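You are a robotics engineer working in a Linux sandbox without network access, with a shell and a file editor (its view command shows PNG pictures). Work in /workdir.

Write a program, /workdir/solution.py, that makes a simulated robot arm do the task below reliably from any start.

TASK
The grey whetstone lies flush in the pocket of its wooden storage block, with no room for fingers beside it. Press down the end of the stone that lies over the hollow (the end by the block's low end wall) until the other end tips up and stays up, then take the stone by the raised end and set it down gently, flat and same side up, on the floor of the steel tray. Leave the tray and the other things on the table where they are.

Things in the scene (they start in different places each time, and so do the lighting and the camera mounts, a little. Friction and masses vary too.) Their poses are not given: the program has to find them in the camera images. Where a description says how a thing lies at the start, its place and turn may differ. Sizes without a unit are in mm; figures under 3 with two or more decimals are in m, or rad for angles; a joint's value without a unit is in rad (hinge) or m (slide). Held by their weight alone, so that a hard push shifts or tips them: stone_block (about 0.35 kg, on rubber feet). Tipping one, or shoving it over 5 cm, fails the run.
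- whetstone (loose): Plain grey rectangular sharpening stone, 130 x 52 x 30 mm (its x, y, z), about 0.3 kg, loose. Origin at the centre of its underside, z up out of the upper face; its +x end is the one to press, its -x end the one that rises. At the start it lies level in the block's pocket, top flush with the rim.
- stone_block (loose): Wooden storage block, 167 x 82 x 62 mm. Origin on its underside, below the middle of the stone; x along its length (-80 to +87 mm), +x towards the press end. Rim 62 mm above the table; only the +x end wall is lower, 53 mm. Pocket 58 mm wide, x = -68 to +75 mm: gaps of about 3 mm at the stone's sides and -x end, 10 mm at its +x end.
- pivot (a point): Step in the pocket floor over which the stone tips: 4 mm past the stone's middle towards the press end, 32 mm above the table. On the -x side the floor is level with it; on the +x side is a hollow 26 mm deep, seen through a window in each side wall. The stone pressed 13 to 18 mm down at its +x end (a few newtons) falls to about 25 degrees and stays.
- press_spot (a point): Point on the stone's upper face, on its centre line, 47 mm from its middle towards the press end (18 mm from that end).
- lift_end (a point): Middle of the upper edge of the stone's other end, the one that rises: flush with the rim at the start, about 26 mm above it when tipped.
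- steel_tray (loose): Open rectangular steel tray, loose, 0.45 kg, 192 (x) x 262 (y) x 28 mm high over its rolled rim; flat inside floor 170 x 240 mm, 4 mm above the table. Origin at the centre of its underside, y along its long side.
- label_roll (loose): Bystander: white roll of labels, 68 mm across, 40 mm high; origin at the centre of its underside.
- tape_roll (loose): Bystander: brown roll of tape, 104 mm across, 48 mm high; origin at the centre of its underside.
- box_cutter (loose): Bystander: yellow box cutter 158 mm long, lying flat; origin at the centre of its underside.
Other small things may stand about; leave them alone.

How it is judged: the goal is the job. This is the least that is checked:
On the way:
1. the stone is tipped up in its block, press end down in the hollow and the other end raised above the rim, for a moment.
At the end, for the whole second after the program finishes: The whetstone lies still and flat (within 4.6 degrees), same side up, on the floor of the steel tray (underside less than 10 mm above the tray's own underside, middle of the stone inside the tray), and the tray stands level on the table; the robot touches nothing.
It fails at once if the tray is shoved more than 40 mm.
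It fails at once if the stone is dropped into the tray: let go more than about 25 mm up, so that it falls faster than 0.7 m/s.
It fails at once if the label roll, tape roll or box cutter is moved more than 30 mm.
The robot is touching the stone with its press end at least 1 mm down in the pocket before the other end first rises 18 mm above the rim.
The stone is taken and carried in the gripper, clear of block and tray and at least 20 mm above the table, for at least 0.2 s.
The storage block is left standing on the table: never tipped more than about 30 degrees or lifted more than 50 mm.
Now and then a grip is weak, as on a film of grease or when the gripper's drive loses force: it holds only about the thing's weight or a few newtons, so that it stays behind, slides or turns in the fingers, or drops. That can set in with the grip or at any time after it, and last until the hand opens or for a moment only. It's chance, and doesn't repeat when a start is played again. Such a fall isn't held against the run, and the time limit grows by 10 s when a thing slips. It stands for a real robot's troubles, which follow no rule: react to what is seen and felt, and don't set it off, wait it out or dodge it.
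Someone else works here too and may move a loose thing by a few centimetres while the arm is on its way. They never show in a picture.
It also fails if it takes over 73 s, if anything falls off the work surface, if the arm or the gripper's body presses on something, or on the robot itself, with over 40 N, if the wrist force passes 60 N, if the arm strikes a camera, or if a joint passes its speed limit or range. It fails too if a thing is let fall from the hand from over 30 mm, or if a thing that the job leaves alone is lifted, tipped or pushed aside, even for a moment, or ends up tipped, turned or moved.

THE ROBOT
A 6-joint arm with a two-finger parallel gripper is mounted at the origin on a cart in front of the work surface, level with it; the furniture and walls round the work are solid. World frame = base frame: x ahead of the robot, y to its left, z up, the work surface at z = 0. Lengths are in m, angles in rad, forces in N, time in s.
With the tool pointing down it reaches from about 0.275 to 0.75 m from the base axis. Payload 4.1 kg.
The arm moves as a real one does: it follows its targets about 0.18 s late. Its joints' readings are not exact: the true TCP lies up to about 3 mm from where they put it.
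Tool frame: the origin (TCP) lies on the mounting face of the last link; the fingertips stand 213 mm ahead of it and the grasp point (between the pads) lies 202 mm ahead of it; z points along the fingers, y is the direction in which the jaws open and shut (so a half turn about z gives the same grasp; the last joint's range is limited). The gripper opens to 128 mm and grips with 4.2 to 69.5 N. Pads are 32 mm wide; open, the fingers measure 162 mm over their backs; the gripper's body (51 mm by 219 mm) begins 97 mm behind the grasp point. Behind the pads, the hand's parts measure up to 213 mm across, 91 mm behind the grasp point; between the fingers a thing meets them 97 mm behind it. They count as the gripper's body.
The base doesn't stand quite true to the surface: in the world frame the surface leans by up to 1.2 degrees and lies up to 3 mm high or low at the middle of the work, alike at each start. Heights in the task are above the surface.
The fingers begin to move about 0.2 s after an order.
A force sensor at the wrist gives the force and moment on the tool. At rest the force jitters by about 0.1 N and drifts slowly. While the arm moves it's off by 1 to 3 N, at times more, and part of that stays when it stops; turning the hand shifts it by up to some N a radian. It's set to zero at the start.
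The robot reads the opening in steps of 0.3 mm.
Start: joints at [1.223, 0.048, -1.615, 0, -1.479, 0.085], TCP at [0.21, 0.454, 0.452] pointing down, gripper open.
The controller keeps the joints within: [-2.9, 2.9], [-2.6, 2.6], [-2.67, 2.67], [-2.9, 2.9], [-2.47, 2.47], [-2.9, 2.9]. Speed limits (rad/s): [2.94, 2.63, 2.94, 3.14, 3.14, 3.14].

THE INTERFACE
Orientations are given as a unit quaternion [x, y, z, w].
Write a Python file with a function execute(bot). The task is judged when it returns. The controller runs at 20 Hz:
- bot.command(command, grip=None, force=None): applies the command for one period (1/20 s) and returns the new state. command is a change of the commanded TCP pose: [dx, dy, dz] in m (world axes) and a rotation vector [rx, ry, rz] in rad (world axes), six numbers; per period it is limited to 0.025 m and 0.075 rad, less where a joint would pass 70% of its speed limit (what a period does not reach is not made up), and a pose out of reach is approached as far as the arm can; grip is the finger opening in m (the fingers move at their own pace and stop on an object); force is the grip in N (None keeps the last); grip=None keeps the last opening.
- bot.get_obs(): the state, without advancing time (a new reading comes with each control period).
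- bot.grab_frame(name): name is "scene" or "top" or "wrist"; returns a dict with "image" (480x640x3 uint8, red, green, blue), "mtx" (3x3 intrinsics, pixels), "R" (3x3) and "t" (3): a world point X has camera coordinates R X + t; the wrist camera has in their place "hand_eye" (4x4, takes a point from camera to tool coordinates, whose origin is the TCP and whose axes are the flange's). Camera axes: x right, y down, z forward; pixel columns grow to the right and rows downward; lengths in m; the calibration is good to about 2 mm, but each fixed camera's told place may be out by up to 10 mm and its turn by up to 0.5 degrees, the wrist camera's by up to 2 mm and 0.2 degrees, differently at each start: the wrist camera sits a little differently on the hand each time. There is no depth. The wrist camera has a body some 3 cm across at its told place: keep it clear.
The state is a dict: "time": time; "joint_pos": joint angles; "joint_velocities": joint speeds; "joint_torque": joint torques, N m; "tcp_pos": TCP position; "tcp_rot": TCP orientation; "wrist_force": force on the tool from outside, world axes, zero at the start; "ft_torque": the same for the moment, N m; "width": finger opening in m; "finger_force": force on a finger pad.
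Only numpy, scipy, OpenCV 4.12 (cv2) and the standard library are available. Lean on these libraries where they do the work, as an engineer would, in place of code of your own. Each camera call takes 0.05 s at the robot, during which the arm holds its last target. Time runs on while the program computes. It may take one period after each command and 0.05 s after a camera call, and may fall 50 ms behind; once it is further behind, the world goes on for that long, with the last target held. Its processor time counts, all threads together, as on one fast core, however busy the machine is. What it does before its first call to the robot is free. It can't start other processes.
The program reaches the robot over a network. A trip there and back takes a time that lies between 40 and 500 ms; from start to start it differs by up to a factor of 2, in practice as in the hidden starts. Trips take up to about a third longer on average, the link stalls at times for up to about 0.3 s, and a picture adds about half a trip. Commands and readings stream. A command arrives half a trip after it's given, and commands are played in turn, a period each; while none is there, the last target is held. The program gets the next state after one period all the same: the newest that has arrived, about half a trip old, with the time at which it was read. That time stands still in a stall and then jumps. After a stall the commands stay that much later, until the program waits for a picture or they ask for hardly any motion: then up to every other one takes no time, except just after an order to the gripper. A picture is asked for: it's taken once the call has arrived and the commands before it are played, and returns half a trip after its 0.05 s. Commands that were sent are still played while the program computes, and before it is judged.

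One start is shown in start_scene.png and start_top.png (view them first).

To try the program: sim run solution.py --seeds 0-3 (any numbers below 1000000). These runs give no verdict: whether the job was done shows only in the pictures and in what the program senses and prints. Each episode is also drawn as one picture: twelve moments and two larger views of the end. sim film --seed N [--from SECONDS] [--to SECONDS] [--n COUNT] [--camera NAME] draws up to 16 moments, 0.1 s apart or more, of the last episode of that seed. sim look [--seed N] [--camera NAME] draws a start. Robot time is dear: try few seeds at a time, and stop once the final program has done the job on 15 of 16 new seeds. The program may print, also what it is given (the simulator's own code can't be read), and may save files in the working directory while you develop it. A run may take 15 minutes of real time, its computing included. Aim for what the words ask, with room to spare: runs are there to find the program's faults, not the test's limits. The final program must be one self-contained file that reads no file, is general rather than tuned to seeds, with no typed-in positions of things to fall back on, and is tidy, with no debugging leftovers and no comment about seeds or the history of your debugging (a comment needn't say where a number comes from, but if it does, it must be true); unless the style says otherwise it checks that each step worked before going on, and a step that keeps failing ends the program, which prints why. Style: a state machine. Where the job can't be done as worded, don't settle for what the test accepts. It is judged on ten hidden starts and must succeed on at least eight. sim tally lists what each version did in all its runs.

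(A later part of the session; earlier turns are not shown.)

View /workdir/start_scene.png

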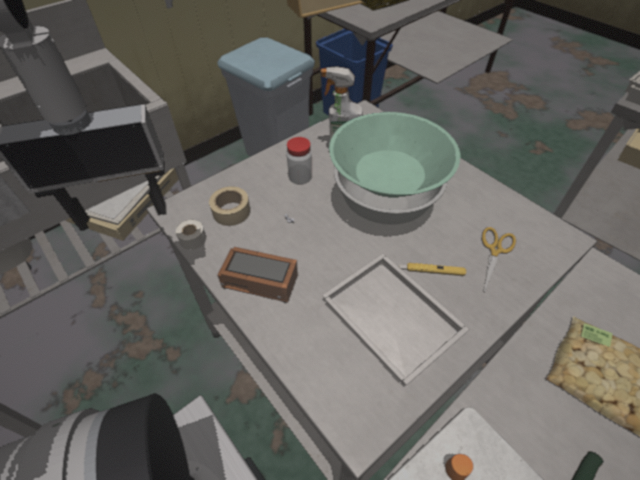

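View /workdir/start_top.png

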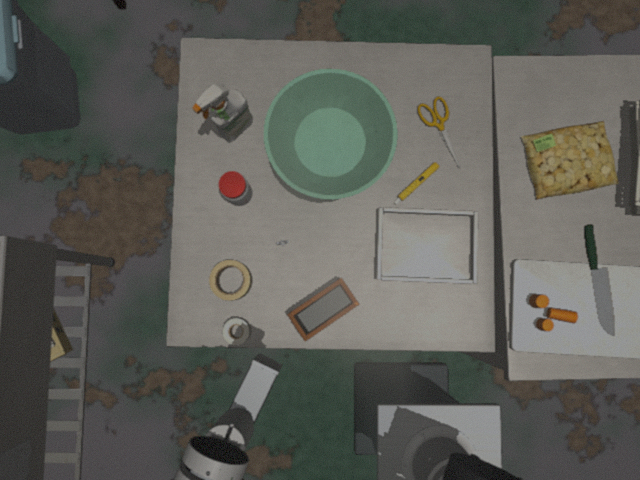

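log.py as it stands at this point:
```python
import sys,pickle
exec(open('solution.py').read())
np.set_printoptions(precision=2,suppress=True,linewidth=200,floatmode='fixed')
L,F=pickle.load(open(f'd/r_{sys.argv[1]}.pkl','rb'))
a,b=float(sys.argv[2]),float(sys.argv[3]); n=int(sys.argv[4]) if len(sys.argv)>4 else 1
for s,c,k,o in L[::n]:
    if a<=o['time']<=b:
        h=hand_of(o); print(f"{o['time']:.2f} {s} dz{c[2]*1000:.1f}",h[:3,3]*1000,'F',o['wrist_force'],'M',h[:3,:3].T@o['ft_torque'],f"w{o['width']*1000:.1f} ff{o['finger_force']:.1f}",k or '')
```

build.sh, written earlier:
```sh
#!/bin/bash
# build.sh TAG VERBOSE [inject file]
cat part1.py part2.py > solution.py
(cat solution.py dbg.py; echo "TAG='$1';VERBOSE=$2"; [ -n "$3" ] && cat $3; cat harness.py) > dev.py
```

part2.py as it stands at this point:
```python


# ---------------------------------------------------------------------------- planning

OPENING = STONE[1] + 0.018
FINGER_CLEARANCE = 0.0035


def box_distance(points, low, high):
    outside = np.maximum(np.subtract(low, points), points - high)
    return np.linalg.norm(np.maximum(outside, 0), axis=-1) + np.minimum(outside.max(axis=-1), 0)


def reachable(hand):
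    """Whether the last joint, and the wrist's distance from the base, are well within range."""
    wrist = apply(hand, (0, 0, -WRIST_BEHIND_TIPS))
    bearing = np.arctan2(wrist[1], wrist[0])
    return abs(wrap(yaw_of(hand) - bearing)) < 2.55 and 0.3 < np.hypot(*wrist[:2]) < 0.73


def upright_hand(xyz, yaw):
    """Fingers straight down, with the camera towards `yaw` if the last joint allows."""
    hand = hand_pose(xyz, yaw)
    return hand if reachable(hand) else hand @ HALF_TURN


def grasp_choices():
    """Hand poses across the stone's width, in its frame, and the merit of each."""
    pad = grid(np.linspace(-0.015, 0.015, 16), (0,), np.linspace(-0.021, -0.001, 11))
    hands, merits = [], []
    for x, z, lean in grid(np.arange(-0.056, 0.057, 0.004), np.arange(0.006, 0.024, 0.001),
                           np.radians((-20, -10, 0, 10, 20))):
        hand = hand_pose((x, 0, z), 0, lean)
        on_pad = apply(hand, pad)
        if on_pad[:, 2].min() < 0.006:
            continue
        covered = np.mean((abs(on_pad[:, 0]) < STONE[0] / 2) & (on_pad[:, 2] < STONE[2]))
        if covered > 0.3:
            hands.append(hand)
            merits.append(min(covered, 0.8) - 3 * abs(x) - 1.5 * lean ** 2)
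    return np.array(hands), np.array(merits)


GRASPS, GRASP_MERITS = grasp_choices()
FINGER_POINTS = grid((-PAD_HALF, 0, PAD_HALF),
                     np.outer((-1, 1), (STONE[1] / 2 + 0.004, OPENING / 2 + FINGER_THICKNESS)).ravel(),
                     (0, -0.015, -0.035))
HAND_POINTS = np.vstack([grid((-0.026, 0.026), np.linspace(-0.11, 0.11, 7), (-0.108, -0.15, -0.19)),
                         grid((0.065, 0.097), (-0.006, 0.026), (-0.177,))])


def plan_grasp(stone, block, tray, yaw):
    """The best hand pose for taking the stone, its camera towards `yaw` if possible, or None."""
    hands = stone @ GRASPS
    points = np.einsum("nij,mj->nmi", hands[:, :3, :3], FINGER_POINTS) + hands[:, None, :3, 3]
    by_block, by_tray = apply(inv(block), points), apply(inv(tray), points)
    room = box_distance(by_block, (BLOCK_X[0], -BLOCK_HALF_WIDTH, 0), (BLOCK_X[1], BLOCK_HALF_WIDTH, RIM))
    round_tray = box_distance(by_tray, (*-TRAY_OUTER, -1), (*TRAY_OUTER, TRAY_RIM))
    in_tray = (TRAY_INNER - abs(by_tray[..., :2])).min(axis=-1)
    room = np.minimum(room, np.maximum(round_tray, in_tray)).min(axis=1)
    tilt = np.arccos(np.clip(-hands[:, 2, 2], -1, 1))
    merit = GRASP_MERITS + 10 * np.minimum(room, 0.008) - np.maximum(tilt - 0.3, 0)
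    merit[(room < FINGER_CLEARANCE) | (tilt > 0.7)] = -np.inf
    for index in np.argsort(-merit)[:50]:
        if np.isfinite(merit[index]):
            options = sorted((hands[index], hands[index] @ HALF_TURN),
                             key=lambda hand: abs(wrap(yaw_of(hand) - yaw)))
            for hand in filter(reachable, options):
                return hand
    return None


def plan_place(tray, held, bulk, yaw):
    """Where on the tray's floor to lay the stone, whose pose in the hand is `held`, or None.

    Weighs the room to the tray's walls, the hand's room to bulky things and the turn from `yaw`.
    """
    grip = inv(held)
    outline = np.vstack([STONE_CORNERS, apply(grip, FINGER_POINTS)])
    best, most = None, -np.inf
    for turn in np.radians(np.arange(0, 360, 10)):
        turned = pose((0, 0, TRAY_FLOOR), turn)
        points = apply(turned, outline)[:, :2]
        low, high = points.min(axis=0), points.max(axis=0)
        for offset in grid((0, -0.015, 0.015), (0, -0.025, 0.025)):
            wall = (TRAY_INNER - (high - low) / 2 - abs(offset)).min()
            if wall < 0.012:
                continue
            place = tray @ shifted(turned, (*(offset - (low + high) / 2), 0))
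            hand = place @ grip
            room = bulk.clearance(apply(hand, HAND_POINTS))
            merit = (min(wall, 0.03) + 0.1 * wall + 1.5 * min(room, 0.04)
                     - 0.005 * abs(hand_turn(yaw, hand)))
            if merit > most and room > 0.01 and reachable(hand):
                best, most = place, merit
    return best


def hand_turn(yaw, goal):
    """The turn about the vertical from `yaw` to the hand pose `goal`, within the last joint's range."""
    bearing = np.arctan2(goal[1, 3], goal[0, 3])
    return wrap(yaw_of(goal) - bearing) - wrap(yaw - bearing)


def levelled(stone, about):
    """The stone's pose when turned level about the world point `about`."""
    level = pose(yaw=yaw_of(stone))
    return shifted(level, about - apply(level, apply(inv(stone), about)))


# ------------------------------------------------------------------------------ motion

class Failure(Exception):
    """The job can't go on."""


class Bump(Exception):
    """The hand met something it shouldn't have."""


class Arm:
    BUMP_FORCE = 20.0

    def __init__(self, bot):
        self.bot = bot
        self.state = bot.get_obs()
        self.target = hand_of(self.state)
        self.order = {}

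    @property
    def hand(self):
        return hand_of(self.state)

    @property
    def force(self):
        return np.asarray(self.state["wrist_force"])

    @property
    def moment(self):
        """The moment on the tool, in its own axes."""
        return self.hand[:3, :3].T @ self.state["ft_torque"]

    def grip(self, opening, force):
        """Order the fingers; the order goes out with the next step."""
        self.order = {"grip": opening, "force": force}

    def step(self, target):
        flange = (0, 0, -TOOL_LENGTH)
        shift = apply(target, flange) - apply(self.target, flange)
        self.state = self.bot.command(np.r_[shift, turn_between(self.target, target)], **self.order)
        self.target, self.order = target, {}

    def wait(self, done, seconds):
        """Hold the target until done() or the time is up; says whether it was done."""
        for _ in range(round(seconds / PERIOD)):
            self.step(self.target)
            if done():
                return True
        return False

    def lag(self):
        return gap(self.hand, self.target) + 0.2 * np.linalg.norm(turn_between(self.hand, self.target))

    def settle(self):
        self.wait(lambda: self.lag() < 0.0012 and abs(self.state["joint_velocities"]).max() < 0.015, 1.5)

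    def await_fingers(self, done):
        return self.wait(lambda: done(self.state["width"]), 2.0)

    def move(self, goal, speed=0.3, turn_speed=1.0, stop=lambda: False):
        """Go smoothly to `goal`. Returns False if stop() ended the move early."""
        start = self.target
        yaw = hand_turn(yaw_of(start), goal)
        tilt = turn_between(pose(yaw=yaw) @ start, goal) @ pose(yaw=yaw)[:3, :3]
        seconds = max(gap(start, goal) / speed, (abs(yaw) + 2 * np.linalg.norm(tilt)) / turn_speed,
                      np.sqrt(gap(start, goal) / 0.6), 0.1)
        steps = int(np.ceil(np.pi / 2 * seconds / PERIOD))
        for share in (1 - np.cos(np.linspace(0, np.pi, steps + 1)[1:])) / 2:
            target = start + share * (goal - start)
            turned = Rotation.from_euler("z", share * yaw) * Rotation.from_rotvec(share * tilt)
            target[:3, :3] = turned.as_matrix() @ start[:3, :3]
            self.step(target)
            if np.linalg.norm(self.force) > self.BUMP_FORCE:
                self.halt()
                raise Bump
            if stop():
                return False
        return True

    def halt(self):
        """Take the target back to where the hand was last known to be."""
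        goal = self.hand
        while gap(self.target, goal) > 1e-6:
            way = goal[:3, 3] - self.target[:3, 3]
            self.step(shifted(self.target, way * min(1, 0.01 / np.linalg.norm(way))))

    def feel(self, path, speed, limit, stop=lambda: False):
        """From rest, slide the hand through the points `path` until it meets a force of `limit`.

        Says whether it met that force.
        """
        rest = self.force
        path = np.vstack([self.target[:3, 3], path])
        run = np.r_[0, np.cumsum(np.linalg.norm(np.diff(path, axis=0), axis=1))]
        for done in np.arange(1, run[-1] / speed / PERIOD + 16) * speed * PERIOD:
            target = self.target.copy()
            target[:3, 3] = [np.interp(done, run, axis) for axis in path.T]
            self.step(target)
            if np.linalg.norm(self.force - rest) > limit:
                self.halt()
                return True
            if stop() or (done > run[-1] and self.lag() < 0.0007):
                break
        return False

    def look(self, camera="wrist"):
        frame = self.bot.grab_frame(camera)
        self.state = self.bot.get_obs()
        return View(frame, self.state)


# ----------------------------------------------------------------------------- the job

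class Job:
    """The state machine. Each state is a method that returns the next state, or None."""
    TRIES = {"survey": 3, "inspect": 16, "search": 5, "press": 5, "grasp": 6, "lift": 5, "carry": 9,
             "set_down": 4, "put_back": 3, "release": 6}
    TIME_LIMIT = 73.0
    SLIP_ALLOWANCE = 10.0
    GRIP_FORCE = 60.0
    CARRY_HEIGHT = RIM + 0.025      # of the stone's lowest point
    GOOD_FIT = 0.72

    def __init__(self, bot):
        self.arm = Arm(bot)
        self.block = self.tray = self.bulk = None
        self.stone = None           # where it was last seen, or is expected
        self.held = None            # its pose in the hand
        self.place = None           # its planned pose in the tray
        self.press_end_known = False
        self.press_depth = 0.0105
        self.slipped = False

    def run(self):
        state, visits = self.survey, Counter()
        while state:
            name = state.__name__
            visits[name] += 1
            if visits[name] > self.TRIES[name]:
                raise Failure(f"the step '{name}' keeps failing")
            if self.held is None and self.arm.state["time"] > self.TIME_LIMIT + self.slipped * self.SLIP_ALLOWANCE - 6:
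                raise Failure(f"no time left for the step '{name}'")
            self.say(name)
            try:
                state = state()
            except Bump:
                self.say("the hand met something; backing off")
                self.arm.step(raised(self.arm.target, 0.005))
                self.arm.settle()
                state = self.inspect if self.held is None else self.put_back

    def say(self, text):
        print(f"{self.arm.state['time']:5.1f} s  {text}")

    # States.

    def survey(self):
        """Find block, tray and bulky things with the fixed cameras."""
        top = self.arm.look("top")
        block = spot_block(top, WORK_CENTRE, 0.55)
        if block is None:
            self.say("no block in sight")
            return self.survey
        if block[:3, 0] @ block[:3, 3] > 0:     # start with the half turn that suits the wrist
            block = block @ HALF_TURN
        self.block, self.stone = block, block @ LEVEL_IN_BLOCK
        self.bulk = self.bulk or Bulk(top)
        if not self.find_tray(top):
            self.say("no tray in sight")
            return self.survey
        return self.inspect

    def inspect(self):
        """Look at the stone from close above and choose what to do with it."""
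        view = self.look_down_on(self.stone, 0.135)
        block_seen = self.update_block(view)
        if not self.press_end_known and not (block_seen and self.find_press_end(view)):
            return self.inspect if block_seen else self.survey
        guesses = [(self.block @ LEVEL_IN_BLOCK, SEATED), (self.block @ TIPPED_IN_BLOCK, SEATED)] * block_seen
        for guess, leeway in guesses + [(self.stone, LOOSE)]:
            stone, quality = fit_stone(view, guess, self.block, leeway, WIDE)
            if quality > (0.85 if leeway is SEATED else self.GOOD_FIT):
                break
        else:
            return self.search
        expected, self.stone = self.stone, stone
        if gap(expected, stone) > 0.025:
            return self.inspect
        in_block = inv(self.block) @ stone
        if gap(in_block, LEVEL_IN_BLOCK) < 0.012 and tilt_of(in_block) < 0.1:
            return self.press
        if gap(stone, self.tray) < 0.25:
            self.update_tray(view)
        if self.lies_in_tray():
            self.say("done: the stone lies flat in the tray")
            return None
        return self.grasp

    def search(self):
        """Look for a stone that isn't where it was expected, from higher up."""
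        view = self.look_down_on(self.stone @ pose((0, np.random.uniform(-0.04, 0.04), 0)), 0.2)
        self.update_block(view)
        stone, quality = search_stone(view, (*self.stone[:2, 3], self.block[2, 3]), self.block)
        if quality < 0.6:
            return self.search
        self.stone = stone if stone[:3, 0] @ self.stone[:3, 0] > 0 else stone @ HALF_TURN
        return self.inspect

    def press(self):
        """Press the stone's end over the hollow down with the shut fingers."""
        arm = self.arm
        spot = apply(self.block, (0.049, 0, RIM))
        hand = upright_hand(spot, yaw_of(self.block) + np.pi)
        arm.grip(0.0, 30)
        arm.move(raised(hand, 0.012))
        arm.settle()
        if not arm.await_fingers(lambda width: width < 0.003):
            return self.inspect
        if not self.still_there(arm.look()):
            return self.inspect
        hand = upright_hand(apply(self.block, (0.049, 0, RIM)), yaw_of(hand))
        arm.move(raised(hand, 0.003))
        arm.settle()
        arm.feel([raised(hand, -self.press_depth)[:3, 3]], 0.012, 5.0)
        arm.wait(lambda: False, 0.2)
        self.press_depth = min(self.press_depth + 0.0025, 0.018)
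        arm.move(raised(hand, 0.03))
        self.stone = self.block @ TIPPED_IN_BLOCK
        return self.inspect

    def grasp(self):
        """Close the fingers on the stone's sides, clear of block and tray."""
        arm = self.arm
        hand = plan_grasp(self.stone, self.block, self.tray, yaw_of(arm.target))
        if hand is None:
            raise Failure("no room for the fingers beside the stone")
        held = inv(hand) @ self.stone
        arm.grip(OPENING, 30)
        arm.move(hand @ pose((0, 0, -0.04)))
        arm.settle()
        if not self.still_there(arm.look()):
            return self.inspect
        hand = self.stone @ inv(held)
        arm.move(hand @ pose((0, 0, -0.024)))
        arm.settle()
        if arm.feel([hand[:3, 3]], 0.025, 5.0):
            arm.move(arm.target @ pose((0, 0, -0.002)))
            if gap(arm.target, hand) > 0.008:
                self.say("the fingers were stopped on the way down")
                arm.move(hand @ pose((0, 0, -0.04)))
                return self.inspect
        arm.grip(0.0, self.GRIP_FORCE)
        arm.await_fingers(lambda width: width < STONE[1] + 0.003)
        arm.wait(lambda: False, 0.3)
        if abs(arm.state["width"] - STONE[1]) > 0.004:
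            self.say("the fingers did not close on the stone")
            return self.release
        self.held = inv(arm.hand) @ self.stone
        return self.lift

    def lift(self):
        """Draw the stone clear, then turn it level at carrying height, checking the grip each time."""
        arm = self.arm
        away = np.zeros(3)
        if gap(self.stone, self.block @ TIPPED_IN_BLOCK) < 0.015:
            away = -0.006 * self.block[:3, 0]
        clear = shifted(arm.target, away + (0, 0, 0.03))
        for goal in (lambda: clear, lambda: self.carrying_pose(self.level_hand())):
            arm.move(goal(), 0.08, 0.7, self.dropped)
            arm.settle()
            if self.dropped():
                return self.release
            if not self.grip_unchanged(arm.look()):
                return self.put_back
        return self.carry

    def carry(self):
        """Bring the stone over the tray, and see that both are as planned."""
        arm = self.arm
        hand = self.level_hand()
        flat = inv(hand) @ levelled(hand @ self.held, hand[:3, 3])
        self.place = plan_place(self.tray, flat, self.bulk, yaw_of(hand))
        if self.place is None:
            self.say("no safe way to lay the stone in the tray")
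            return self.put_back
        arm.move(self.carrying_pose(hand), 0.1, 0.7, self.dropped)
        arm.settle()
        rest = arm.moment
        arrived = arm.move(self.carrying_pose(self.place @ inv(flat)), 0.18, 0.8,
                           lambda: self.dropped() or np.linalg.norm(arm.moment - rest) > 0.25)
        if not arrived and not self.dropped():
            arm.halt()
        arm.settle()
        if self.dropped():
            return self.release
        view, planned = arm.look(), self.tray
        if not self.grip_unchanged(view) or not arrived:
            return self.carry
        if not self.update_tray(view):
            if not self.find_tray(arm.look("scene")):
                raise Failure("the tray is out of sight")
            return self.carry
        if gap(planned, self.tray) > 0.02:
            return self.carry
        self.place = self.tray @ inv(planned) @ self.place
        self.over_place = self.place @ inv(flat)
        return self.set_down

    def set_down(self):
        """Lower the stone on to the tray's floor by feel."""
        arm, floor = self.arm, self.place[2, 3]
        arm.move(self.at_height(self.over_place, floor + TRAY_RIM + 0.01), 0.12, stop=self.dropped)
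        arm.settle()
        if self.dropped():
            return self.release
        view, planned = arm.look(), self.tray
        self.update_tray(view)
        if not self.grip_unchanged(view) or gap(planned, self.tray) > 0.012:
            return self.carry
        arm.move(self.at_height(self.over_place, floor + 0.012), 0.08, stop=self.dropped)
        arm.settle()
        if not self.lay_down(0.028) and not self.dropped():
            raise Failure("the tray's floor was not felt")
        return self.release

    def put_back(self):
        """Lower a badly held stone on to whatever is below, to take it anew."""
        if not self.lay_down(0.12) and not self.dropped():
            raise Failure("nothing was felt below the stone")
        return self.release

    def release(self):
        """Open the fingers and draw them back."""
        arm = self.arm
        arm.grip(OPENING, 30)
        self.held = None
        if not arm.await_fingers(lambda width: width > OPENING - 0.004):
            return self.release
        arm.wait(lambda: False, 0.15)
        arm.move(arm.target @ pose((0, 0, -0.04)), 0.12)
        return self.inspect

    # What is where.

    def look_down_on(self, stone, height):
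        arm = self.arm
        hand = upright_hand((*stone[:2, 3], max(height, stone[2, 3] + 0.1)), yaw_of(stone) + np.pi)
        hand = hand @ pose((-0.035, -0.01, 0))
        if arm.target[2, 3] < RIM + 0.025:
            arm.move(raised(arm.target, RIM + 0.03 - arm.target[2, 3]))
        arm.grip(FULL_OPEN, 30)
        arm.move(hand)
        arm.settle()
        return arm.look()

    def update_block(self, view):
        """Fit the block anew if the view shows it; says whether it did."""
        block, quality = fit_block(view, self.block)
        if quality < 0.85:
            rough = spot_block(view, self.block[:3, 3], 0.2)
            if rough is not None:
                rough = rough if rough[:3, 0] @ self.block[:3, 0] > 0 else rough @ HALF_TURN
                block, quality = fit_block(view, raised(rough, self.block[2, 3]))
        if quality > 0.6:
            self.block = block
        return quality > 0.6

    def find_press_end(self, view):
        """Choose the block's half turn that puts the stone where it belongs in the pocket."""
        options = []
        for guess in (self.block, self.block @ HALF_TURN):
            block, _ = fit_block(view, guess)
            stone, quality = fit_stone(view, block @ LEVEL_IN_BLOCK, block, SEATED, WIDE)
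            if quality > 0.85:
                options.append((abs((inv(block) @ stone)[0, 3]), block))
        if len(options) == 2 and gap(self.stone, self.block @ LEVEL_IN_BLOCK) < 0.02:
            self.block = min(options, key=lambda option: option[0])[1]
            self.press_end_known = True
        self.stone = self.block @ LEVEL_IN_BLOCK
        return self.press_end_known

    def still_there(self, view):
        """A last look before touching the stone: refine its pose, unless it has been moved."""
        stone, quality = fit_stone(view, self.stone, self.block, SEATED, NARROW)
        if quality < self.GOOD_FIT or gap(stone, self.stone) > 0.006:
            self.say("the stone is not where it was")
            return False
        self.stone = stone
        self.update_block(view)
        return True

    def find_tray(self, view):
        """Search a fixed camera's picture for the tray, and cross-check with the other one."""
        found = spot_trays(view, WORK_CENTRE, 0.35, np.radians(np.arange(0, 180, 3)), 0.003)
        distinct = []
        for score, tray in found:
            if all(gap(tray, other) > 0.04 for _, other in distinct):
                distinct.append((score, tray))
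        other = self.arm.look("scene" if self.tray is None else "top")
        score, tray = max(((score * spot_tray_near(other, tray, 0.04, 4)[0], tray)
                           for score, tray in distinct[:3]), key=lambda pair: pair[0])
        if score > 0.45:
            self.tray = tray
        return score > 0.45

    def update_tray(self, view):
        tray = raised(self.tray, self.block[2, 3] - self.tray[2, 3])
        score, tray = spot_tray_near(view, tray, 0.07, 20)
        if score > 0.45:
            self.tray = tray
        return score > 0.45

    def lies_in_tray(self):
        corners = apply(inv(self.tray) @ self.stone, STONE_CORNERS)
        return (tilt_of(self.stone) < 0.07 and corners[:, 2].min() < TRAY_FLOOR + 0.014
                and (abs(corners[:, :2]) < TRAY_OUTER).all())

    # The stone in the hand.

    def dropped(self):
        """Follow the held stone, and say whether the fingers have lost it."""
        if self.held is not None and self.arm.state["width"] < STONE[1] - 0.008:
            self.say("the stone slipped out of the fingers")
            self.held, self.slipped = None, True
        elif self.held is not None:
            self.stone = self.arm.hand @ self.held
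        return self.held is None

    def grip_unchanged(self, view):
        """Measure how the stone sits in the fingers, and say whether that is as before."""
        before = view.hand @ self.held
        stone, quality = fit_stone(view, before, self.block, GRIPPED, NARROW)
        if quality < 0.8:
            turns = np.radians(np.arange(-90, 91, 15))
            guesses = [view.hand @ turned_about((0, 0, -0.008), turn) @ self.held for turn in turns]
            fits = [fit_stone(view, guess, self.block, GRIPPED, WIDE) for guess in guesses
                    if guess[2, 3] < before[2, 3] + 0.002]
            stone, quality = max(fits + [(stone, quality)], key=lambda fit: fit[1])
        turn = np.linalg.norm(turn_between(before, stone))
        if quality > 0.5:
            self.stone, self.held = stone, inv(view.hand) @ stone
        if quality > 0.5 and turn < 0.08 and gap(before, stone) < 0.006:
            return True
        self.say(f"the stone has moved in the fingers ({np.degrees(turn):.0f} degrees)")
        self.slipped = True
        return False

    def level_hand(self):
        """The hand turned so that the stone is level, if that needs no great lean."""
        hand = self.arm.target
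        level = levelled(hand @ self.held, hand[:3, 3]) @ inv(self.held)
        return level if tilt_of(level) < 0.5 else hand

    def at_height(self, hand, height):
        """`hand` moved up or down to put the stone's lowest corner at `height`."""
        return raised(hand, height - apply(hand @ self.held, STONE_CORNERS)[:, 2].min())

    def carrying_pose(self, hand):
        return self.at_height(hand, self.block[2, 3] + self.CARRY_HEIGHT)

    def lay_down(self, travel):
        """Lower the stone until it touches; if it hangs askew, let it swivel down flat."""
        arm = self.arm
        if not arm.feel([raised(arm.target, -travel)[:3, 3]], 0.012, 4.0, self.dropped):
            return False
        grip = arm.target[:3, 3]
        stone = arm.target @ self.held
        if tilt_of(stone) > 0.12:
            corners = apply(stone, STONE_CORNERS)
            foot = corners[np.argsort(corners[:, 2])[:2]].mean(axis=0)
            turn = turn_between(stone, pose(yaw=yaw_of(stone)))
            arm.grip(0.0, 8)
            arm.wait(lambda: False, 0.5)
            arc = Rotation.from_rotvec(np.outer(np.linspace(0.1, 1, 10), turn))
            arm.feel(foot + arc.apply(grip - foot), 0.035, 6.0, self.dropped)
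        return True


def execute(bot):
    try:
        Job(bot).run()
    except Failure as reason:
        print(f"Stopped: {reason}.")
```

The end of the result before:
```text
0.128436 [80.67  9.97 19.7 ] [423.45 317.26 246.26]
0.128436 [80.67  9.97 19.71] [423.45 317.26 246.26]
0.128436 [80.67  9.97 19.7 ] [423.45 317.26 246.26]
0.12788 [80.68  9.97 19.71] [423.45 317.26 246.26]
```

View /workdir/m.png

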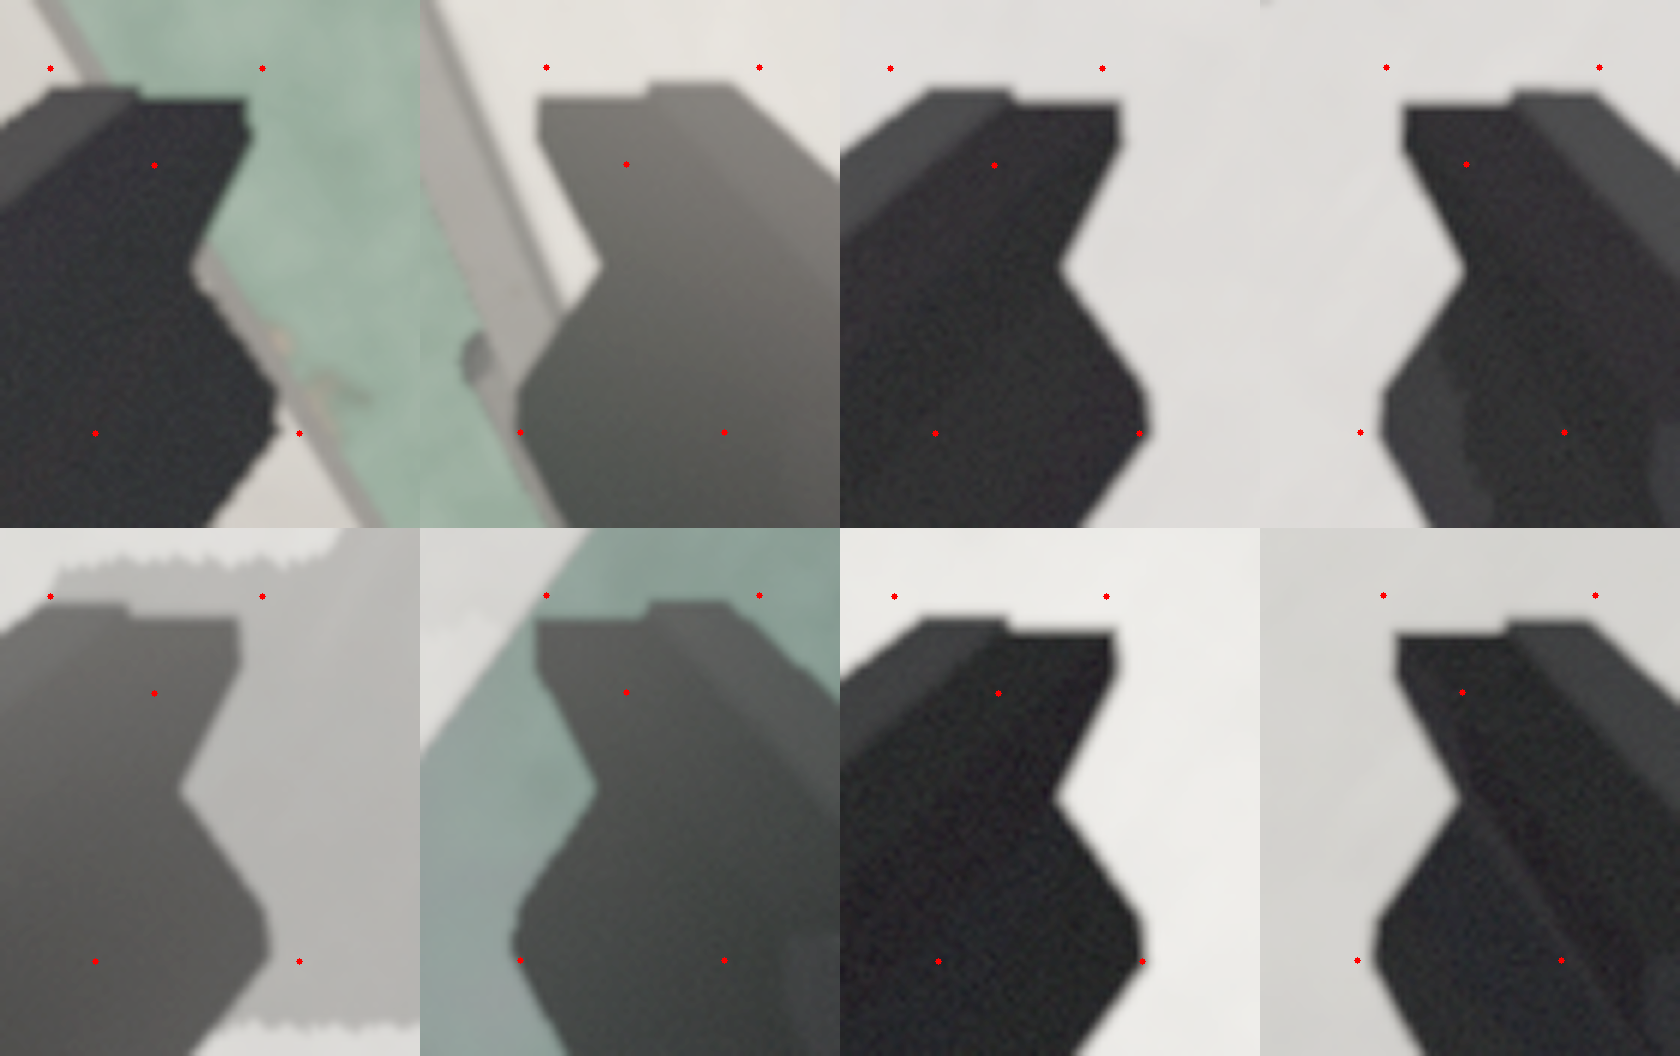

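```bash
cd /workdir; python3 - <<'E'
s=open('part2.py').read()
a=s.index('    def press(self):'); b=s.index('    def grasp(self):')
s=s[:a]+'''    def press(self):
        """Press the stone's end over the hollow down with the shut fingers.

        The stone's face swings towards the low wall as it tips. The fingers go with it, since
        a straight push would jam on friction and shove the stone back from the pivot.
        """
        arm = self.arm

        def fingers_at(depth):
            spot = apply(self.block, (0.045 + 0.8 * min(depth, 0.012), 0, RIM - depth))
            return upright_hand(spot, yaw_of(self.block) + np.pi)

        arm.grip(0.0, 30)
        arm.move(fingers_at(-0.012))
        arm.settle()
        if not arm.await_fingers(lambda width: width < 0.003) or not self.still_there(arm.look()):
            return self.inspect
        arm.feel([fingers_at(depth)[:3, 3] for depth in (-0.008, self.press_depth)], 0.015, 4.0)
        arm.wait(lambda: False, 0.2)
        self.press_depth += 0.002
        arm.move(raised(arm.target, 0.04))
        self.stone = self.block @ TIPPED_IN_BLOCK
        return self.inspect

'''+s[b:]
s=s.replace("self.press_depth = 0.0105","self.press_depth = 0.011")
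s=s.replace("if gap(in_block, LEVEL_IN_BLOCK) < 0.012 and tilt_of(in_block) < 0.1:","if gap(in_block, LEVEL_IN_BLOCK) < 0.012 and tilt_of(in_block) < 0.33:")
open('part2.py','w').write(s)
E
./build.sh a 1; sim run dev.py --seeds 2
```

```text
seed 2: ran (30.87 s, 0.29 s of it while the program computed)
  peaks (forces smoothed over 0.04 s; joint_speed as a share of its limit): {'wrist_N': 6.4, 'joint_speed': 0.23}
  printed:
      0.0 s  survey
              spot_tray_near [483.1  47.4   0. ] ypr [34.  0.  0.] 1.0
              spot_tray_near [52.6 33.   0. ] ypr [142.   0.   0.] 0.38
              spot_tray_near [149.  121.5   0. ] ypr [10.  0.  0.] 0.39
      0.7 s  inspect
              fit_block [522.9 336.5  -0.1] ypr [128.8  -0.1  -0. ] 1.0
              fit_block [522.8 336.6  -0.3] ypr [128.8  -0.3  -0. ] 1.0
              fit_stone [522.5 336.6  32.2] ypr [128.3  -0.9  -0.1] 0.98
              fit_block [519.5 340.4  -4.4] ypr [-51.2   0.1  -0. ] 0.98
              fit_stone [522.5 336.6  32. ] ypr [-51.7   1.    0. ] 0.98
              fit_stone [522.5 336.6  32.2] ypr [128.3  -0.9  -0.1] 0.98
      4.6 s  press
              fit_stone [522.5 336.3  31.8] ypr [128.5  -1.2  -0.1] 0.97
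              fit_block [523.  336.2  -1.2] ypr [128.9  -0.3  -0. ] 1.0
      8.4 s  inspect
              fit_block [522.7 336.7  -0.3] ypr [128.9  -0.4   0. ] 1.0
              fit_stone [523.  336.3  32.2] ypr [128.9  -0.8   0. ] 0.99
      9.8 s  press
              fit_stone [522.7 335.7  32. ] ypr [129.   -1.1  -0. ] 0.97
              fit_block [522.8 336.2  -1.4] ypr [128.9  -0.4   0. ] 1.0
     13.1 s  inspect
              fit_block [522.6 336.8  -0.6] ypr [128.9  -0.5   0. ] 1.0
              fit_stone [523.4 335.8  32.1] ypr [129.5  -1.1   0.1] 0.97
     14.6 s  press
              fit_stone [523.2 335.3  31.6] ypr [129.8  -1.2   0. ] 1.0
              fit_block [522.6 336.2  -1.4] ypr [128.9  -0.5   0. ] 1.0
     18.0 s  inspect
              fit_block [522.5 336.8  -0.6] ypr [128.9  -0.7   0. ] 1.0
              fit_stone [524.4 335.1  31.7] ypr [130.1  -1.2   0.1] 0.96
     19.6 s  press
              fit_stone [524.3 334.6  31.7] ypr [130.3  -1.2   0. ] 1.0
              fit_block [522.7 336.3  -1.3] ypr [128.9  -0.7   0.1] 1.0
     22.7 s  inspect
              fit_block [522.5 336.8  -0.8] ypr [128.9  -0.8   0.1] 1.0
              fit_stone [524.  335.6  28.7] ypr [130.   -0.5   0. ] 0.72
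              fit_stone [521.8 338.3  32.5] ypr [130.8  24.    0.7] 0.38
              fit_stone [524.8 334.8  32.7] ypr [131.   11.    0.6] 0.81
     24.2 s  press
              fit_stone [526.1 332.9  33.4] ypr [131.   10.7   0.6] 0.92
              fit_block [522.7 336.3  -1.2] ypr [128.9  -0.7   0.1] 1.0
     28.0 s  inspect
              fit_block [523.  336.3  -0.7] ypr [128.9  -0.9   0.1] 1.0
              fit_stone [525.1 334.6  31.6] ypr [129.7  -1.4   0.1] 0.99
    Stopped: the step 'press' keeps failing
     29.5 s  end
    saved 30931_a
seed 2 drawn, picture: /workdir/pics/film_6_2.png
1 run
```

```bash
cd /workdir; python3 log.py 30931_a 6.5 8.6;  python3 log.py 30931_a 11.3 13.1; python3 log.py 30931_a 21 22.7; sim film --seed 2 --from 7 --to 8.6 --n 16 --camera wrist
```

```text
6.53 press dz-0.7 [500.87 363.85  73.94] F [ 0.22 -0.39  0.20] M [-0.00 -0.01  0.00] w0.6 ff0.0 
6.60 press dz-0.7 [500.85 363.84  73.92] F [-0.32 -0.59  0.09] M [ 0.00 -0.01 -0.02] w0.6 ff0.0 
6.65 press dz-0.7 [500.88 363.95  73.86] F [-0.09 -0.49 -0.04] M [0.01 0.01 0.01] w0.6 ff0.0 
6.69 press dz-0.7 [500.87 364.12  73.75] F [-0.02 -0.36 -0.02] M [ 0.00 -0.01 -0.01] w0.6 ff0.0 
6.75 press dz-0.7 [500.74 364.40  73.42] F [ 0.47 -0.13  0.11] M [ 0.01 -0.01  0.01] w0.6 ff0.0 
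6.81 press dz-0.6 [500.48 364.69  72.82] F [ 0.75 -0.36  0.46] M [ 0.01  0.00 -0.01] w0.6 ff0.0 
6.82 press dz-0.6 [500.44 364.73  72.71] F [ 0.76 -0.06  0.41] M [ 0.00 -0.00  0.02] w0.6 ff0.0 
6.87 press dz-0.6 [500.14 364.96  72.00] F [ 0.26 -0.22  0.58] M [ 0.00 -0.00 -0.00] w0.6 ff0.0 
6.96 press dz-0.6 [499.55 365.37  70.54] F [0.00 0.06 0.22] M [ 0.01 -0.00 -0.00] w0.6 ff0.0 
6.97 press dz-0.6 [499.45 365.45  70.27] F [-0.36 -0.44  0.01] M [-0.01  0.00 -0.01] w0.6 ff0.0 
7.03 press dz-0.6 [499.15 365.71  69.52] F [-0.03  0.03  0.09] M [ 0.02 -0.00 -0.00] w0.6 ff0.0 
7.10 press dz-0.6 [498.74 366.17  68.51] F [-0.42 -0.34  0.20] M [ 0.02 -0.00 -0.00] w0.6 ff0.0 
7.15 press dz-0.6 [498.48 366.50  67.95] F [ 0.03 -0.13  0.41] M [ 0.00 -0.01  0.02] w0.6 ff0.0 
7.19 press dz-0.6 [498.28 366.81  67.52] F [-0.14 -0.23  0.32] M [ 0.01 -0.01 -0.00] w0.6 ff0.0 
7.24 press dz-0.6 [498.04 367.18  67.03] F [-0.48 -0.45  0.44] M [ 0.02 -0.00 -0.00] w0.6 ff0.0 
7.28 press dz-0.6 [497.84 367.51  66.61] F [-0.77 -0.43  0.53] M [0.01 0.00 0.01] w0.6 ff0.0 
7.36 press dz-0.6 [497.42 368.07  65.80] F [-0.56  0.20  0.26] M [ 0.01 -0.00  0.01] w0.6 ff0.0 
7.41 press dz-0.6 [497.13 368.44  65.23] F [-0.44 -0.06  0.19] M [0.01 0.00 0.01] w0.6 ff0.0 
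7.46 press dz-0.6 [496.83 368.80  64.65] F [-0.77  0.42  1.11] M [-0.05 -0.15  0.01] w0.6 ff0.6 
7.50 press dz-0.6 [496.55 369.13  64.19] F [-1.58  0.96  2.07] M [-0.09 -0.35  0.03] w0.6 ff1.1 
7.55 press dz-0.6 [496.22 369.55  63.66] F [-2.00  0.89  2.72] M [-0.18 -0.44  0.04] w0.6 ff1.3 
7.60 press dz-0.6 [495.90 369.97  63.13] F [-2.38  1.10  3.17] M [-0.23 -0.53  0.04] w0.6 ff1.5 
7.65 press dz-0.6 [495.57 370.40  62.57] F [-2.98  1.13  3.25] M [-0.24 -0.63  0.04] w0.6 ff1.7 
7.70 press dz3.8 [495.23 370.82  61.99] F [-2.75  1.67  2.78] M [-0.22 -0.66  0.03] w0.6 ff1.7 
7.75 press dz0.0 [494.97 371.18  61.40] F [-2.66  1.52  2.40] M [-0.21 -0.64  0.03] w0.6 ff1.7 
7.80 press dz0.0 [494.71 371.51  60.80] F [-2.94  1.89  2.99] M [-0.18 -0.69  0.05] w0.6 ff1.8 
7.85 press dz0.0 [494.43 371.85  60.20] F [-3.12  2.00  2.87] M [-0.13 -0.77  0.02] w0.6 ff1.8 
7.90 press dz0.0 [494.20 371.93  59.83] F [-3.07  2.53  2.33] M [-0.02 -0.82  0.02] w0.6 ff1.8 
7.95 press dz1.2 [494.23 371.81  59.89] F [-2.37  2.66  2.88] M [ 0.09 -0.79  0.02] w0.6 ff1.9 
7.99 press dz3.5 [494.29 371.54  60.15] F [-1.78  2.37  2.47] M [ 0.13 -0.63 -0.01] w0.6 ff1.5 
8.04 press dz5.3 [494.51 371.17  60.65] F [-0.80  1.83  1.88] M [ 0.12 -0.40 -0.01] w0.6 ff1.1 
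8.09 press dz6.5 [494.83 370.88  61.19] F [-0.75  1.01  1.97] M [ 0.04 -0.22  0.01] w0.6 ff0.7 
8.13 press dz6.9 [495.05 370.66  61.58] F [-0.38  0.39  1.05] M [ 0.03 -0.10  0.01] w0.6 ff0.4 
8.19 press dz6.5 [495.10 370.29  62.18] F [ 0.28 -0.19 -0.27] M [ 0.02 -0.01 -0.00] w0.6 ff0.0 
8.26 press dz5.3 [494.62 369.62  63.85] F [-0.27 -0.02 -1.21] M [ 0.00  0.02 -0.01] w0.6 ff0.0 
8.30 press dz3.5 [494.29 369.26  66.05] F [ 0.65 -0.91 -0.72] M [ 0.01  0.18 -0.00] w0.6 ff0.0 
8.36 press dz1.2 [494.13 369.11  71.11] F [-0.92 -0.35 -1.02] M [-0.01 -0.01 -0.01] w0.6 ff0.0 
8.41 inspect dz1.2 [494.45 369.39  77.18] F [ 0.38 -0.40 -0.72] M [0.00 0.02 0.01] w0.6 ff0.0 {'grip': 0.128, 'force': 30}
8.43 inspect dz3.5 [494.66 369.57  79.46] F [ 0.70 -1.18 -0.57] M [-0.00 -0.01 -0.01] w0.6 ff0.0 
8.47 inspect dz5.3 [495.32 370.14  85.45] F [ 0.96 -1.40 -0.11] M [-0.00  0.02 -0.02] w0.6 ff0.0 
8.56 inspect dz6.2 [497.01 371.59  97.58] F [ 0.07 -0.21  0.10] M [0.03 0.01 0.01] w0.6 ff0.0 
8.60 inspect dz6.2 [497.52 372.03 101.41] F [ 0.66 -0.22  0.25] M [ 0.04  0.01 -0.01] w0.6 ff0.0 
11.32 press dz-0.7 [501.03 363.96  74.22] F [-0.33 -0.61  0.15] M [ 0.01  0.01 -0.01] w0.6 ff0.0 
11.38 press dz-0.7 [501.00 363.94  74.18] F [-0.25 -0.67  0.16] M [-0.02  0.01 -0.02] w0.6 ff0.0 
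11.43 press dz-0.7 [501.02 364.03  74.11] F [-0.22 -0.53  0.29] M [-0.01  0.00 -0.00] w0.6 ff0.0 
11.50 press dz-0.7 [500.95 364.36  73.83] F [-0.30 -0.77  0.18] M [ 0.01  0.00 -0.01] w0.6 ff0.0 
11.57 press dz-0.6 [500.67 364.68  73.23] F [-0.29 -0.60 -0.06] M [ 0.01  0.01 -0.01] w0.6 ff0.0 
11.60 press dz-0.6 [500.46 364.82  72.79] F [-0.36 -0.33 -0.09] M [ 0.01  0.01 -0.03] w0.6 ff0.0 
11.64 press dz-0.6 [500.17 364.98  72.14] F [-0.27 -0.07 -0.22] M [ 0.00 -0.01  0.01] w0.6 ff0.0 
11.68 press dz-0.6 [499.86 365.13  71.43] F [-0.29 -0.65 -0.27] M [ 0.01 -0.02 -0.00] w0.6 ff0.0 
11.73 press dz-0.6 [499.50 365.29  70.56] F [ 0.05 -0.19 -0.00] M [ 0.01 -0.01 -0.01] w0.6 ff0.0 
11.81 press dz-0.6 [499.05 365.53  69.44] F [ 0.35 -0.61  0.54] M [ 0.01 -0.01 -0.01] w0.6 ff0.0 
11.85 press dz-0.6 [498.86 365.74  68.92] F [ 0.37 -0.59  0.53] M [-0.01 -0.01  0.01] w0.6 ff0.0 
11.91 press dz-0.6 [498.62 366.10  68.27] F [ 0.20 -0.17  0.35] M [ 0.00 -0.00  0.01] w0.6 ff0.0 
11.96 press dz-0.6 [498.39 366.46  67.74] F [ 0.06 -0.21  0.66] M [-0.01 -0.00 -0.01] w0.6 ff0.0 
12.01 press dz-0.6 [498.13 366.84  67.21] F [ 0.07 -0.50  0.58] M [-0.01  0.01 -0.01] w0.6 ff0.0 
12.03 press dz-0.6 [497.99 367.05  66.94] F [ 0.32 -0.53  0.21] M [-0.00 -0.01 -0.01] w0.6 ff0.0 
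12.07 press dz-0.6 [497.73 367.37  66.47] F [ 0.27 -0.33 -0.11] M [ 0.01 -0.00 -0.01] w0.6 ff0.0 
12.12 press dz-0.6 [497.44 367.74  65.89] F [ 0.21 -0.34 -0.39] M [-0.00  0.01 -0.01] w0.6 ff0.0 
12.19 press dz-0.6 [497.05 368.19  65.09] F [ 0.19 -0.28  0.17] M [ 0.01  0.00 -0.00] w0.6 ff0.0 
12.25 press dz-0.6 [496.66 368.64  64.41] F [-0.54  0.41  1.60] M [-0.07 -0.27  0.02] w0.6 ff0.9 
12.31 press dz-0.6 [496.24 369.19  63.75] F [-1.07  0.59  2.01] M [-0.13 -0.34  0.03] w0.6 ff1.1 
12.36 press dz-0.6 [495.91 369.60  63.21] F [-1.79  1.20  2.84] M [-0.19 -0.49  0.05] w0.6 ff1.4 
12.40 press dz-0.6 [495.64 369.95  62.74] F [-2.30  1.41  3.44] M [-0.23 -0.57  0.04] w0.6 ff1.6 
12.44 press dz4.2 [495.36 370.30  62.27] F [-2.45  1.42  3.58] M [-0.26 -0.71  0.05] w0.6 ff1.9 
12.51 press dz0.0 [495.00 370.82  61.47] F [-2.31  1.07  3.27] M [-0.22 -0.67  0.04] w0.6 ff1.8 
12.53 press dz0.0 [494.85 371.00  61.15] F [-2.53  1.42  2.90] M [-0.20 -0.68  0.03] w0.6 ff1.8 
12.59 press dz0.0 [494.54 371.41  60.42] F [-2.93  1.57  2.97] M [-0.17 -0.76  0.04] w0.6 ff2.0 
12.65 press dz0.0 [494.20 371.73  59.75] F [-2.78  2.64  3.27] M [-0.02 -0.88  0.02] w0.6 ff2.0 
12.72 press dz1.2 [494.14 371.61  59.71] F [-2.00  2.65  3.22] M [ 0.12 -0.81  0.01] w0.6 ff1.9 
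12.74 press dz3.5 [494.15 371.45  59.85] F [-1.42  2.67  3.09] M [ 0.17 -0.67 -0.01] w0.6 ff1.7 
12.80 press dz5.3 [494.34 370.94  60.45] F [-0.57  1.42  1.54] M [ 0.14 -0.31 -0.02] w0.6 ff0.8 
12.86 press dz6.5 [494.74 370.52  61.17] F [-0.44  0.51  0.95] M [ 0.08 -0.10 -0.02] w0.6 ff0.4 
12.90 press dz6.9 [495.04 370.24  61.64] F [-0.40  0.11  0.50] M [ 0.07 -0.03 -0.00] w0.6 ff0.3 
12.96 press dz6.5 [495.17 369.80  62.33] F [ 0.39 -0.49 -0.19] M [ 0.03  0.02 -0.01] w0.6 ff0.0 
13.00 press dz5.3 [494.93 369.42  63.20] F [-0.06 -0.49 -0.70] M [ 0.02  0.00 -0.01] w0.6 ff0.0 
13.06 press dz3.5 [494.46 368.90  65.75] F [-0.21  0.21 -0.97] M [ 0.01 -0.09 -0.01] w0.6 ff0.0 
13.10 press dz1.2 [494.25 368.69  68.88] F [ 0.31 -0.12 -0.93] M [-0.00 -0.01 -0.02] w0.6 ff0.0 
21.04 press dz-0.6 [501.14 363.82  74.13] F [-0.23  0.27  0.00] M [ 0.01 -0.01 -0.00] w0.6 ff0.0 
21.07 press dz-0.6 [501.12 363.79  74.09] F [-0.23  0.12 -0.08] M [0.00 0.00 0.00] w0.6 ff0.0 
21.14 press dz-0.6 [501.10 363.81  74.01] F [-0.19  0.07 -0.24] M [-0.00 -0.01  0.00] w0.6 ff0.0 
21.18 press dz-0.6 [501.09 363.96  73.92] F [-0.44  0.05  0.01] M [0.00 0.02 0.00] w0.6 ff0.0 
21.23 press dz-0.6 [501.04 364.16  73.76] F [-0.72  0.09  0.15] M [-0.01  0.01  0.02] w0.6 ff0.0 
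21.29 press dz-0.6 [500.77 364.47  73.24] F [-0.13  0.23  0.03] M [0.01 0.01 0.01] w0.6 ff0.0 
21.32 press dz-0.6 [500.58 364.59  72.88] F [-0.14  0.23  0.12] M [0.00 0.00 0.00] w0.6 ff0.0 
21.38 press dz-0.6 [500.23 364.82  72.09] F [-0.02  0.03 -0.31] M [ 0.01  0.01 -0.00] w0.6 ff0.0 
21.44 press dz-0.6 [499.86 365.07  71.20] F [-0.17 -0.35 -0.22] M [ 0.01 -0.00  0.01] w0.6 ff0.0 
21.48 press dz-0.6 [499.59 365.25  70.53] F [-0.25 -0.25  0.12] M [ 0.00 -0.01  0.01] w0.6 ff0.0 
21.54 press dz-0.6 [499.23 365.52  69.63] F [-0.15 -0.11 -0.15] M [-0.00 -0.00  0.00] w0.6 ff0.0 
21.59 press dz-0.6 [498.94 365.79  68.91] F [-0.39 -0.62  0.07] M [0.00 0.00 0.00] w0.6 ff0.0 
21.64 press dz-0.6 [498.67 366.09  68.24] F [-0.31 -0.37  0.08] M [-0.01 -0.01  0.00] w0.6 ff0.0 
21.69 press dz-0.6 [498.43 366.42  67.63] F [-0.32 -0.39  0.54] M [-0.00 -0.01 -0.02] w0.6 ff0.0 
21.74 press dz-0.6 [498.20 366.75  67.03] F [-0.28 -0.26  0.42] M [ 0.01 -0.00 -0.01] w0.6 ff0.0 
21.79 press dz-0.6 [497.96 367.09  66.45] F [-0.26 -0.45  0.10] M [ 0.01 -0.00 -0.01] w0.6 ff0.0 
21.84 press dz-0.6 [497.72 367.41  65.86] F [ 0.30 -0.86 -0.11] M [-0.01 -0.00 -0.02] w0.6 ff0.0 
21.89 press dz-0.6 [497.48 367.73  65.25] F [ 0.54 -1.27  0.64] M [-0.00  0.07 -0.02] w0.6 ff0.1 
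21.93 press dz-0.6 [497.26 368.00  64.75] F [-0.71 -0.45  1.58] M [-0.09 -0.19 -0.00] w0.6 ff0.8 
21.99 press dz-0.6 [496.85 368.49  64.09] F [-1.45  0.33  2.84] M [-0.16 -0.45  0.03] w0.6 ff1.5 
22.04 press dz-0.6 [496.51 368.95  63.54] F [-2.50  0.66  3.41] M [-0.26 -0.57  0.03] w0.6 ff1.8 
22.09 press dz4.3 [496.21 369.36  62.97] F [-1.95  0.64  3.35] M [-0.22 -0.58  0.04] w0.6 ff1.7 
22.13 press dz0.0 [496.02 369.68  62.47] F [-2.52  1.19  4.23] M [-0.26 -0.63  0.05] w0.6 ff1.9 
22.18 press dz0.0 [495.79 370.03  61.82] F [-2.88  2.16  4.37] M [-0.21 -0.70  0.05] w0.6 ff2.1 
22.23 press dz0.0 [495.55 370.36  61.16] F [-2.82  2.13  4.26] M [-0.17 -0.80  0.04] w0.6 ff2.3 
22.28 press dz0.0 [495.29 370.60  60.56] F [-2.74  3.28  4.38] M [-0.00 -0.92  0.02] w0.6 ff2.4 
22.34 press dz1.2 [495.21 370.53  60.48] F [-1.65  2.92  3.87] M [ 0.10 -0.76 -0.01] w0.6 ff2.0 
22.38 press dz3.5 [495.22 370.29  60.72] F [-0.36  2.38  3.12] M [ 0.24 -0.58 -0.01] w0.6 ff1.5 
22.43 press dz5.3 [495.28 369.89  61.11] F [-0.25 -0.50  0.10] M [ 0.03 -0.03 -0.01] w0.6 ff0.1 
22.49 press dz6.5 [495.49 369.24  61.82] F [-0.51 -0.63  0.05] M [ 0.00 -0.01  0.00] w0.6 ff0.0 
22.52 press dz6.9 [495.70 369.07  62.14] F [-0.23 -0.57 -0.17] M [ 0.02  0.01 -0.01] w0.6 ff0.0 
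22.58 press dz6.5 [495.88 368.83  62.81] F [ 0.09 -1.03 -0.42] M [0.02 0.01 0.00] w0.6 ff0.0 
22.62 press dz5.3 [495.72 368.55  63.64] F [-0.12 -0.86 -0.35] M [ 0.02 -0.01 -0.00] w0.6 ff0.0 
22.68 press dz3.5 [495.39 368.14  65.58] F [-0.16 -0.65 -1.12] M [0.01 0.01 0.00] w0.6 ff0.0 
picture: /workdir/pics/part_0_2.png
```

```bash
cd /workdir; python3 - <<'E'
s=open('part2.py').read()
a=s.index('    def press(self):'); b=s.index('    def grasp(self):')
s=s[:a]+'''    def press(self):
        """Press the stone's end over the hollow down with the shut fingers.

        The hand leans so that only the tips' outer edge bears, well out from the pivot, and it
        follows the stone's face as that swings towards the low wall. A straight push would jam
        on friction and shove the stone back from the pivot.
        """
        arm = self.arm

        def fingers_at(depth):
            swing = 0.7 * min(depth, 0.01) + 0.35 * max(depth - 0.01, 0)
            edge = hand_pose((PRESS_X + swing, 0, RIM - depth), np.pi, -PRESS_LEAN)
            return either_way(self.block @ edge @ pose((PAD_HALF, 0, 0)))

        arm.grip(0.0, 30)
        arm.move(fingers_at(-0.012))
        arm.settle()
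        if not arm.await_fingers(lambda width: width < 0.003) or not self.still_there(arm.look()):
            return self.inspect
        arm.feel([fingers_at(depth)[:3, 3] for depth in (-0.008, 0.01, self.press_depth)], 0.016, 5.0)
        arm.wait(lambda: False, 0.2)
        self.press_depth += 0.002
        arm.move(arm.target @ pose((0, 0, -0.045)))
        self.stone = self.block @ TIPPED_IN_BLOCK
        return self.inspect

'''+s[b:]
s=s.replace("self.press_depth = 0.011","self.press_depth = 0.017")
s=s.replace('''def upright_hand(xyz, yaw):
    """Fingers straight down, with the camera towards `yaw` if the last joint allows."""
    hand = hand_pose(xyz, yaw)
''','''def either_way(hand):
    """`hand`, or its half turn if the last joint needs that."""
''')
s=s.replace("hand = upright_hand((*stone[:2, 3], max(height, stone[2, 3] + 0.1)), yaw_of(stone) + np.pi)","hand = either_way(hand_pose((*stone[:2, 3], max(height, stone[2, 3] + 0.1)), yaw_of(stone) + np.pi))")
s=s.replace("FINGER_CLEARANCE = 0.0035","FINGER_CLEARANCE = 0.0035\nPRESS_X = 0.048\nPRESS_LEAN = np.radians(20)")
s=s.replace("0.3 < np.hypot(*wrist[:2])","0.28 < np.hypot(*wrist[:2])")
open('part2.py','w').write(s)
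E
./build.sh a 1; sim run dev.py --seeds 2
```

```text
seed 2: ran (53.88 s, 1.5 s of it while the program computed)
  peaks (forces smoothed over 0.04 s; joint_speed as a share of its limit): {'wrist_N': 56.73, 'joint_speed': 0.23}
  printed:
      0.0 s  survey
              spot_tray_near [483.1  47.4   0. ] ypr [34.  0.  0.] 1.0
              spot_tray_near [49.4 35.5  0. ] ypr [142.   0.   0.] 0.38
              spot_tray_near [147.1 121.2   0. ] ypr [10.  0.  0.] 0.39
      0.6 s  inspect
              fit_block [522.9 336.5  -0.1] ypr [128.8  -0.1  -0. ] 1.0
              fit_block [522.8 336.6  -0.3] ypr [128.8  -0.3  -0. ] 1.0
              fit_stone [522.5 336.6  32.2] ypr [128.3  -1.   -0.1] 0.99
              fit_block [519.5 340.4  -4.4] ypr [-51.2   0.1  -0. ] 0.98
              fit_stone [522.5 336.6  32. ] ypr [-51.7   1.    0. ] 0.99
              fit_stone [522.5 336.6  32.2] ypr [128.3  -1.   -0.1] 0.99
      4.6 s  press
              fit_stone [522.2 335.7  30.5] ypr [128.6  -1.   -0.1] 1.0
              fit_block [522.6 335.7  -2.3] ypr [128.9  -0.3   0. ] 1.0
      9.3 s  the hand met something; backing off
      9.8 s  inspect
              fit_block [522.8 336.9  -0.3] ypr [128.9  -0.4   0. ] 1.0
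              fit_stone [526.  333.4  31.1] ypr [128.9  -0.4   0. ] 0.37
              fit_stone [522.2 337.1  31.6] ypr [128.2  25.2  -0.3] 0.83
              fit_stone [525.6 334.2  36.3] ypr [127.9  19.5  -1.6] 0.63
     12.0 s  search
     13.7 s  inspect
              fit_block [522.5 336.8  -0.7] ypr [128.9  -0.6   0. ] 1.0
              fit_stone [525.8 333.5  30.3] ypr [129.3  -0.5   0.1] 0.38
              fit_stone [522. 337.  31.] ypr [128.3  25.1  -0.4] 0.83
              fit_stone [522.2 337.1  31.2] ypr [128.3  25.2  -0.8] 0.85
     15.5 s  grasp
              fit_stone [521.8 337.2  31. ] ypr [128.2  24.8  -0.7] 0.86
              fit_block [522.4 336.3  -2.4] ypr [128.9  -0.6   0. ] 1.0
     20.6 s  lift
              fit_stone [523.2 334.7  61.3] ypr [127.7  21.7  -0.9] 0.98
              fit_stone [515.8 343.7  83.4] ypr [127.6   0.9   0. ] 0.95
     24.2 s  carry
              fit_stone [497.3  46.1  86.8] ypr [126.1  -0.6   0.1] 1.0
              spot_tray_near [495.2  58.   -2.4] ypr [34.  0.  0.] 0.5
     28.1 s  set_down
              spot_tray_near [492.4  58.5  -2.4] ypr [36.  0.  0.] 0.49
              fit_stone [493.3  59.5  40.3] ypr [124.1  -0.4   0.1] 0.87
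     31.9 s  release
     33.3 s  inspect
              fit_block [522.4 336.3  -2.4] ypr [128.9  -0.6   0. ] 0.0
              fit_stone [497.5  52.6  25.8] ypr [123.   14.6  -2.7] 0.72
              spot_tray_near [495.8  60.7  -2.4] ypr [34.  0.  0.] 0.8
     35.5 s  grasp
              fit_stone [498.1  54.2  21.9] ypr [124.8  14.5  -2. ] 0.38
     37.5 s  the stone is not where it was
     37.5 s  inspect
              fit_block [522.4 336.3  -2.4] ypr [128.9  -0.6   0. ] 0.0
              fit_stone [498.4  51.1  30.1] ypr [122.9  15.3  -3.3] 0.56
     39.8 s  search
     41.1 s  inspect
              fit_block [522.4 336.3  -2.4] ypr [128.9  -0.6   0. ] 0.0
              fit_stone [498.4  51.8  27.3] ypr [123.2  13.5  -3.2] 0.58
     42.5 s  search
     43.8 s  inspect
              fit_block [522.4 336.3  -2.4] ypr [128.9  -0.6   0. ] 0.0
              fit_stone [499.8  45.9  37.6] ypr [124.4  -0.2  -0.9] 0.71
     45.6 s  search
     47.3 s  inspect
              fit_block [522.4 336.3  -2.4] ypr [128.9  -0.6   0. ] 0.0
              fit_stone [499.9  47.1  35.7] ypr [124.4  -0.7  -1.4] 0.7
     49.1 s  search
     50.7 s  inspect
              fit_block [522.4 336.3  -2.4] ypr [128.9  -0.6   0. ] 0.0
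              fit_stone [499.4  46.8  35.7] ypr [124.4  -0.8  -0.5] 0.69
    Stopped: the step 'search' keeps failing
     52.4 s  end
    saved 30931_a
seed 2 drawn, picture: /workdir/pics/film_7_2.png
1 run
```

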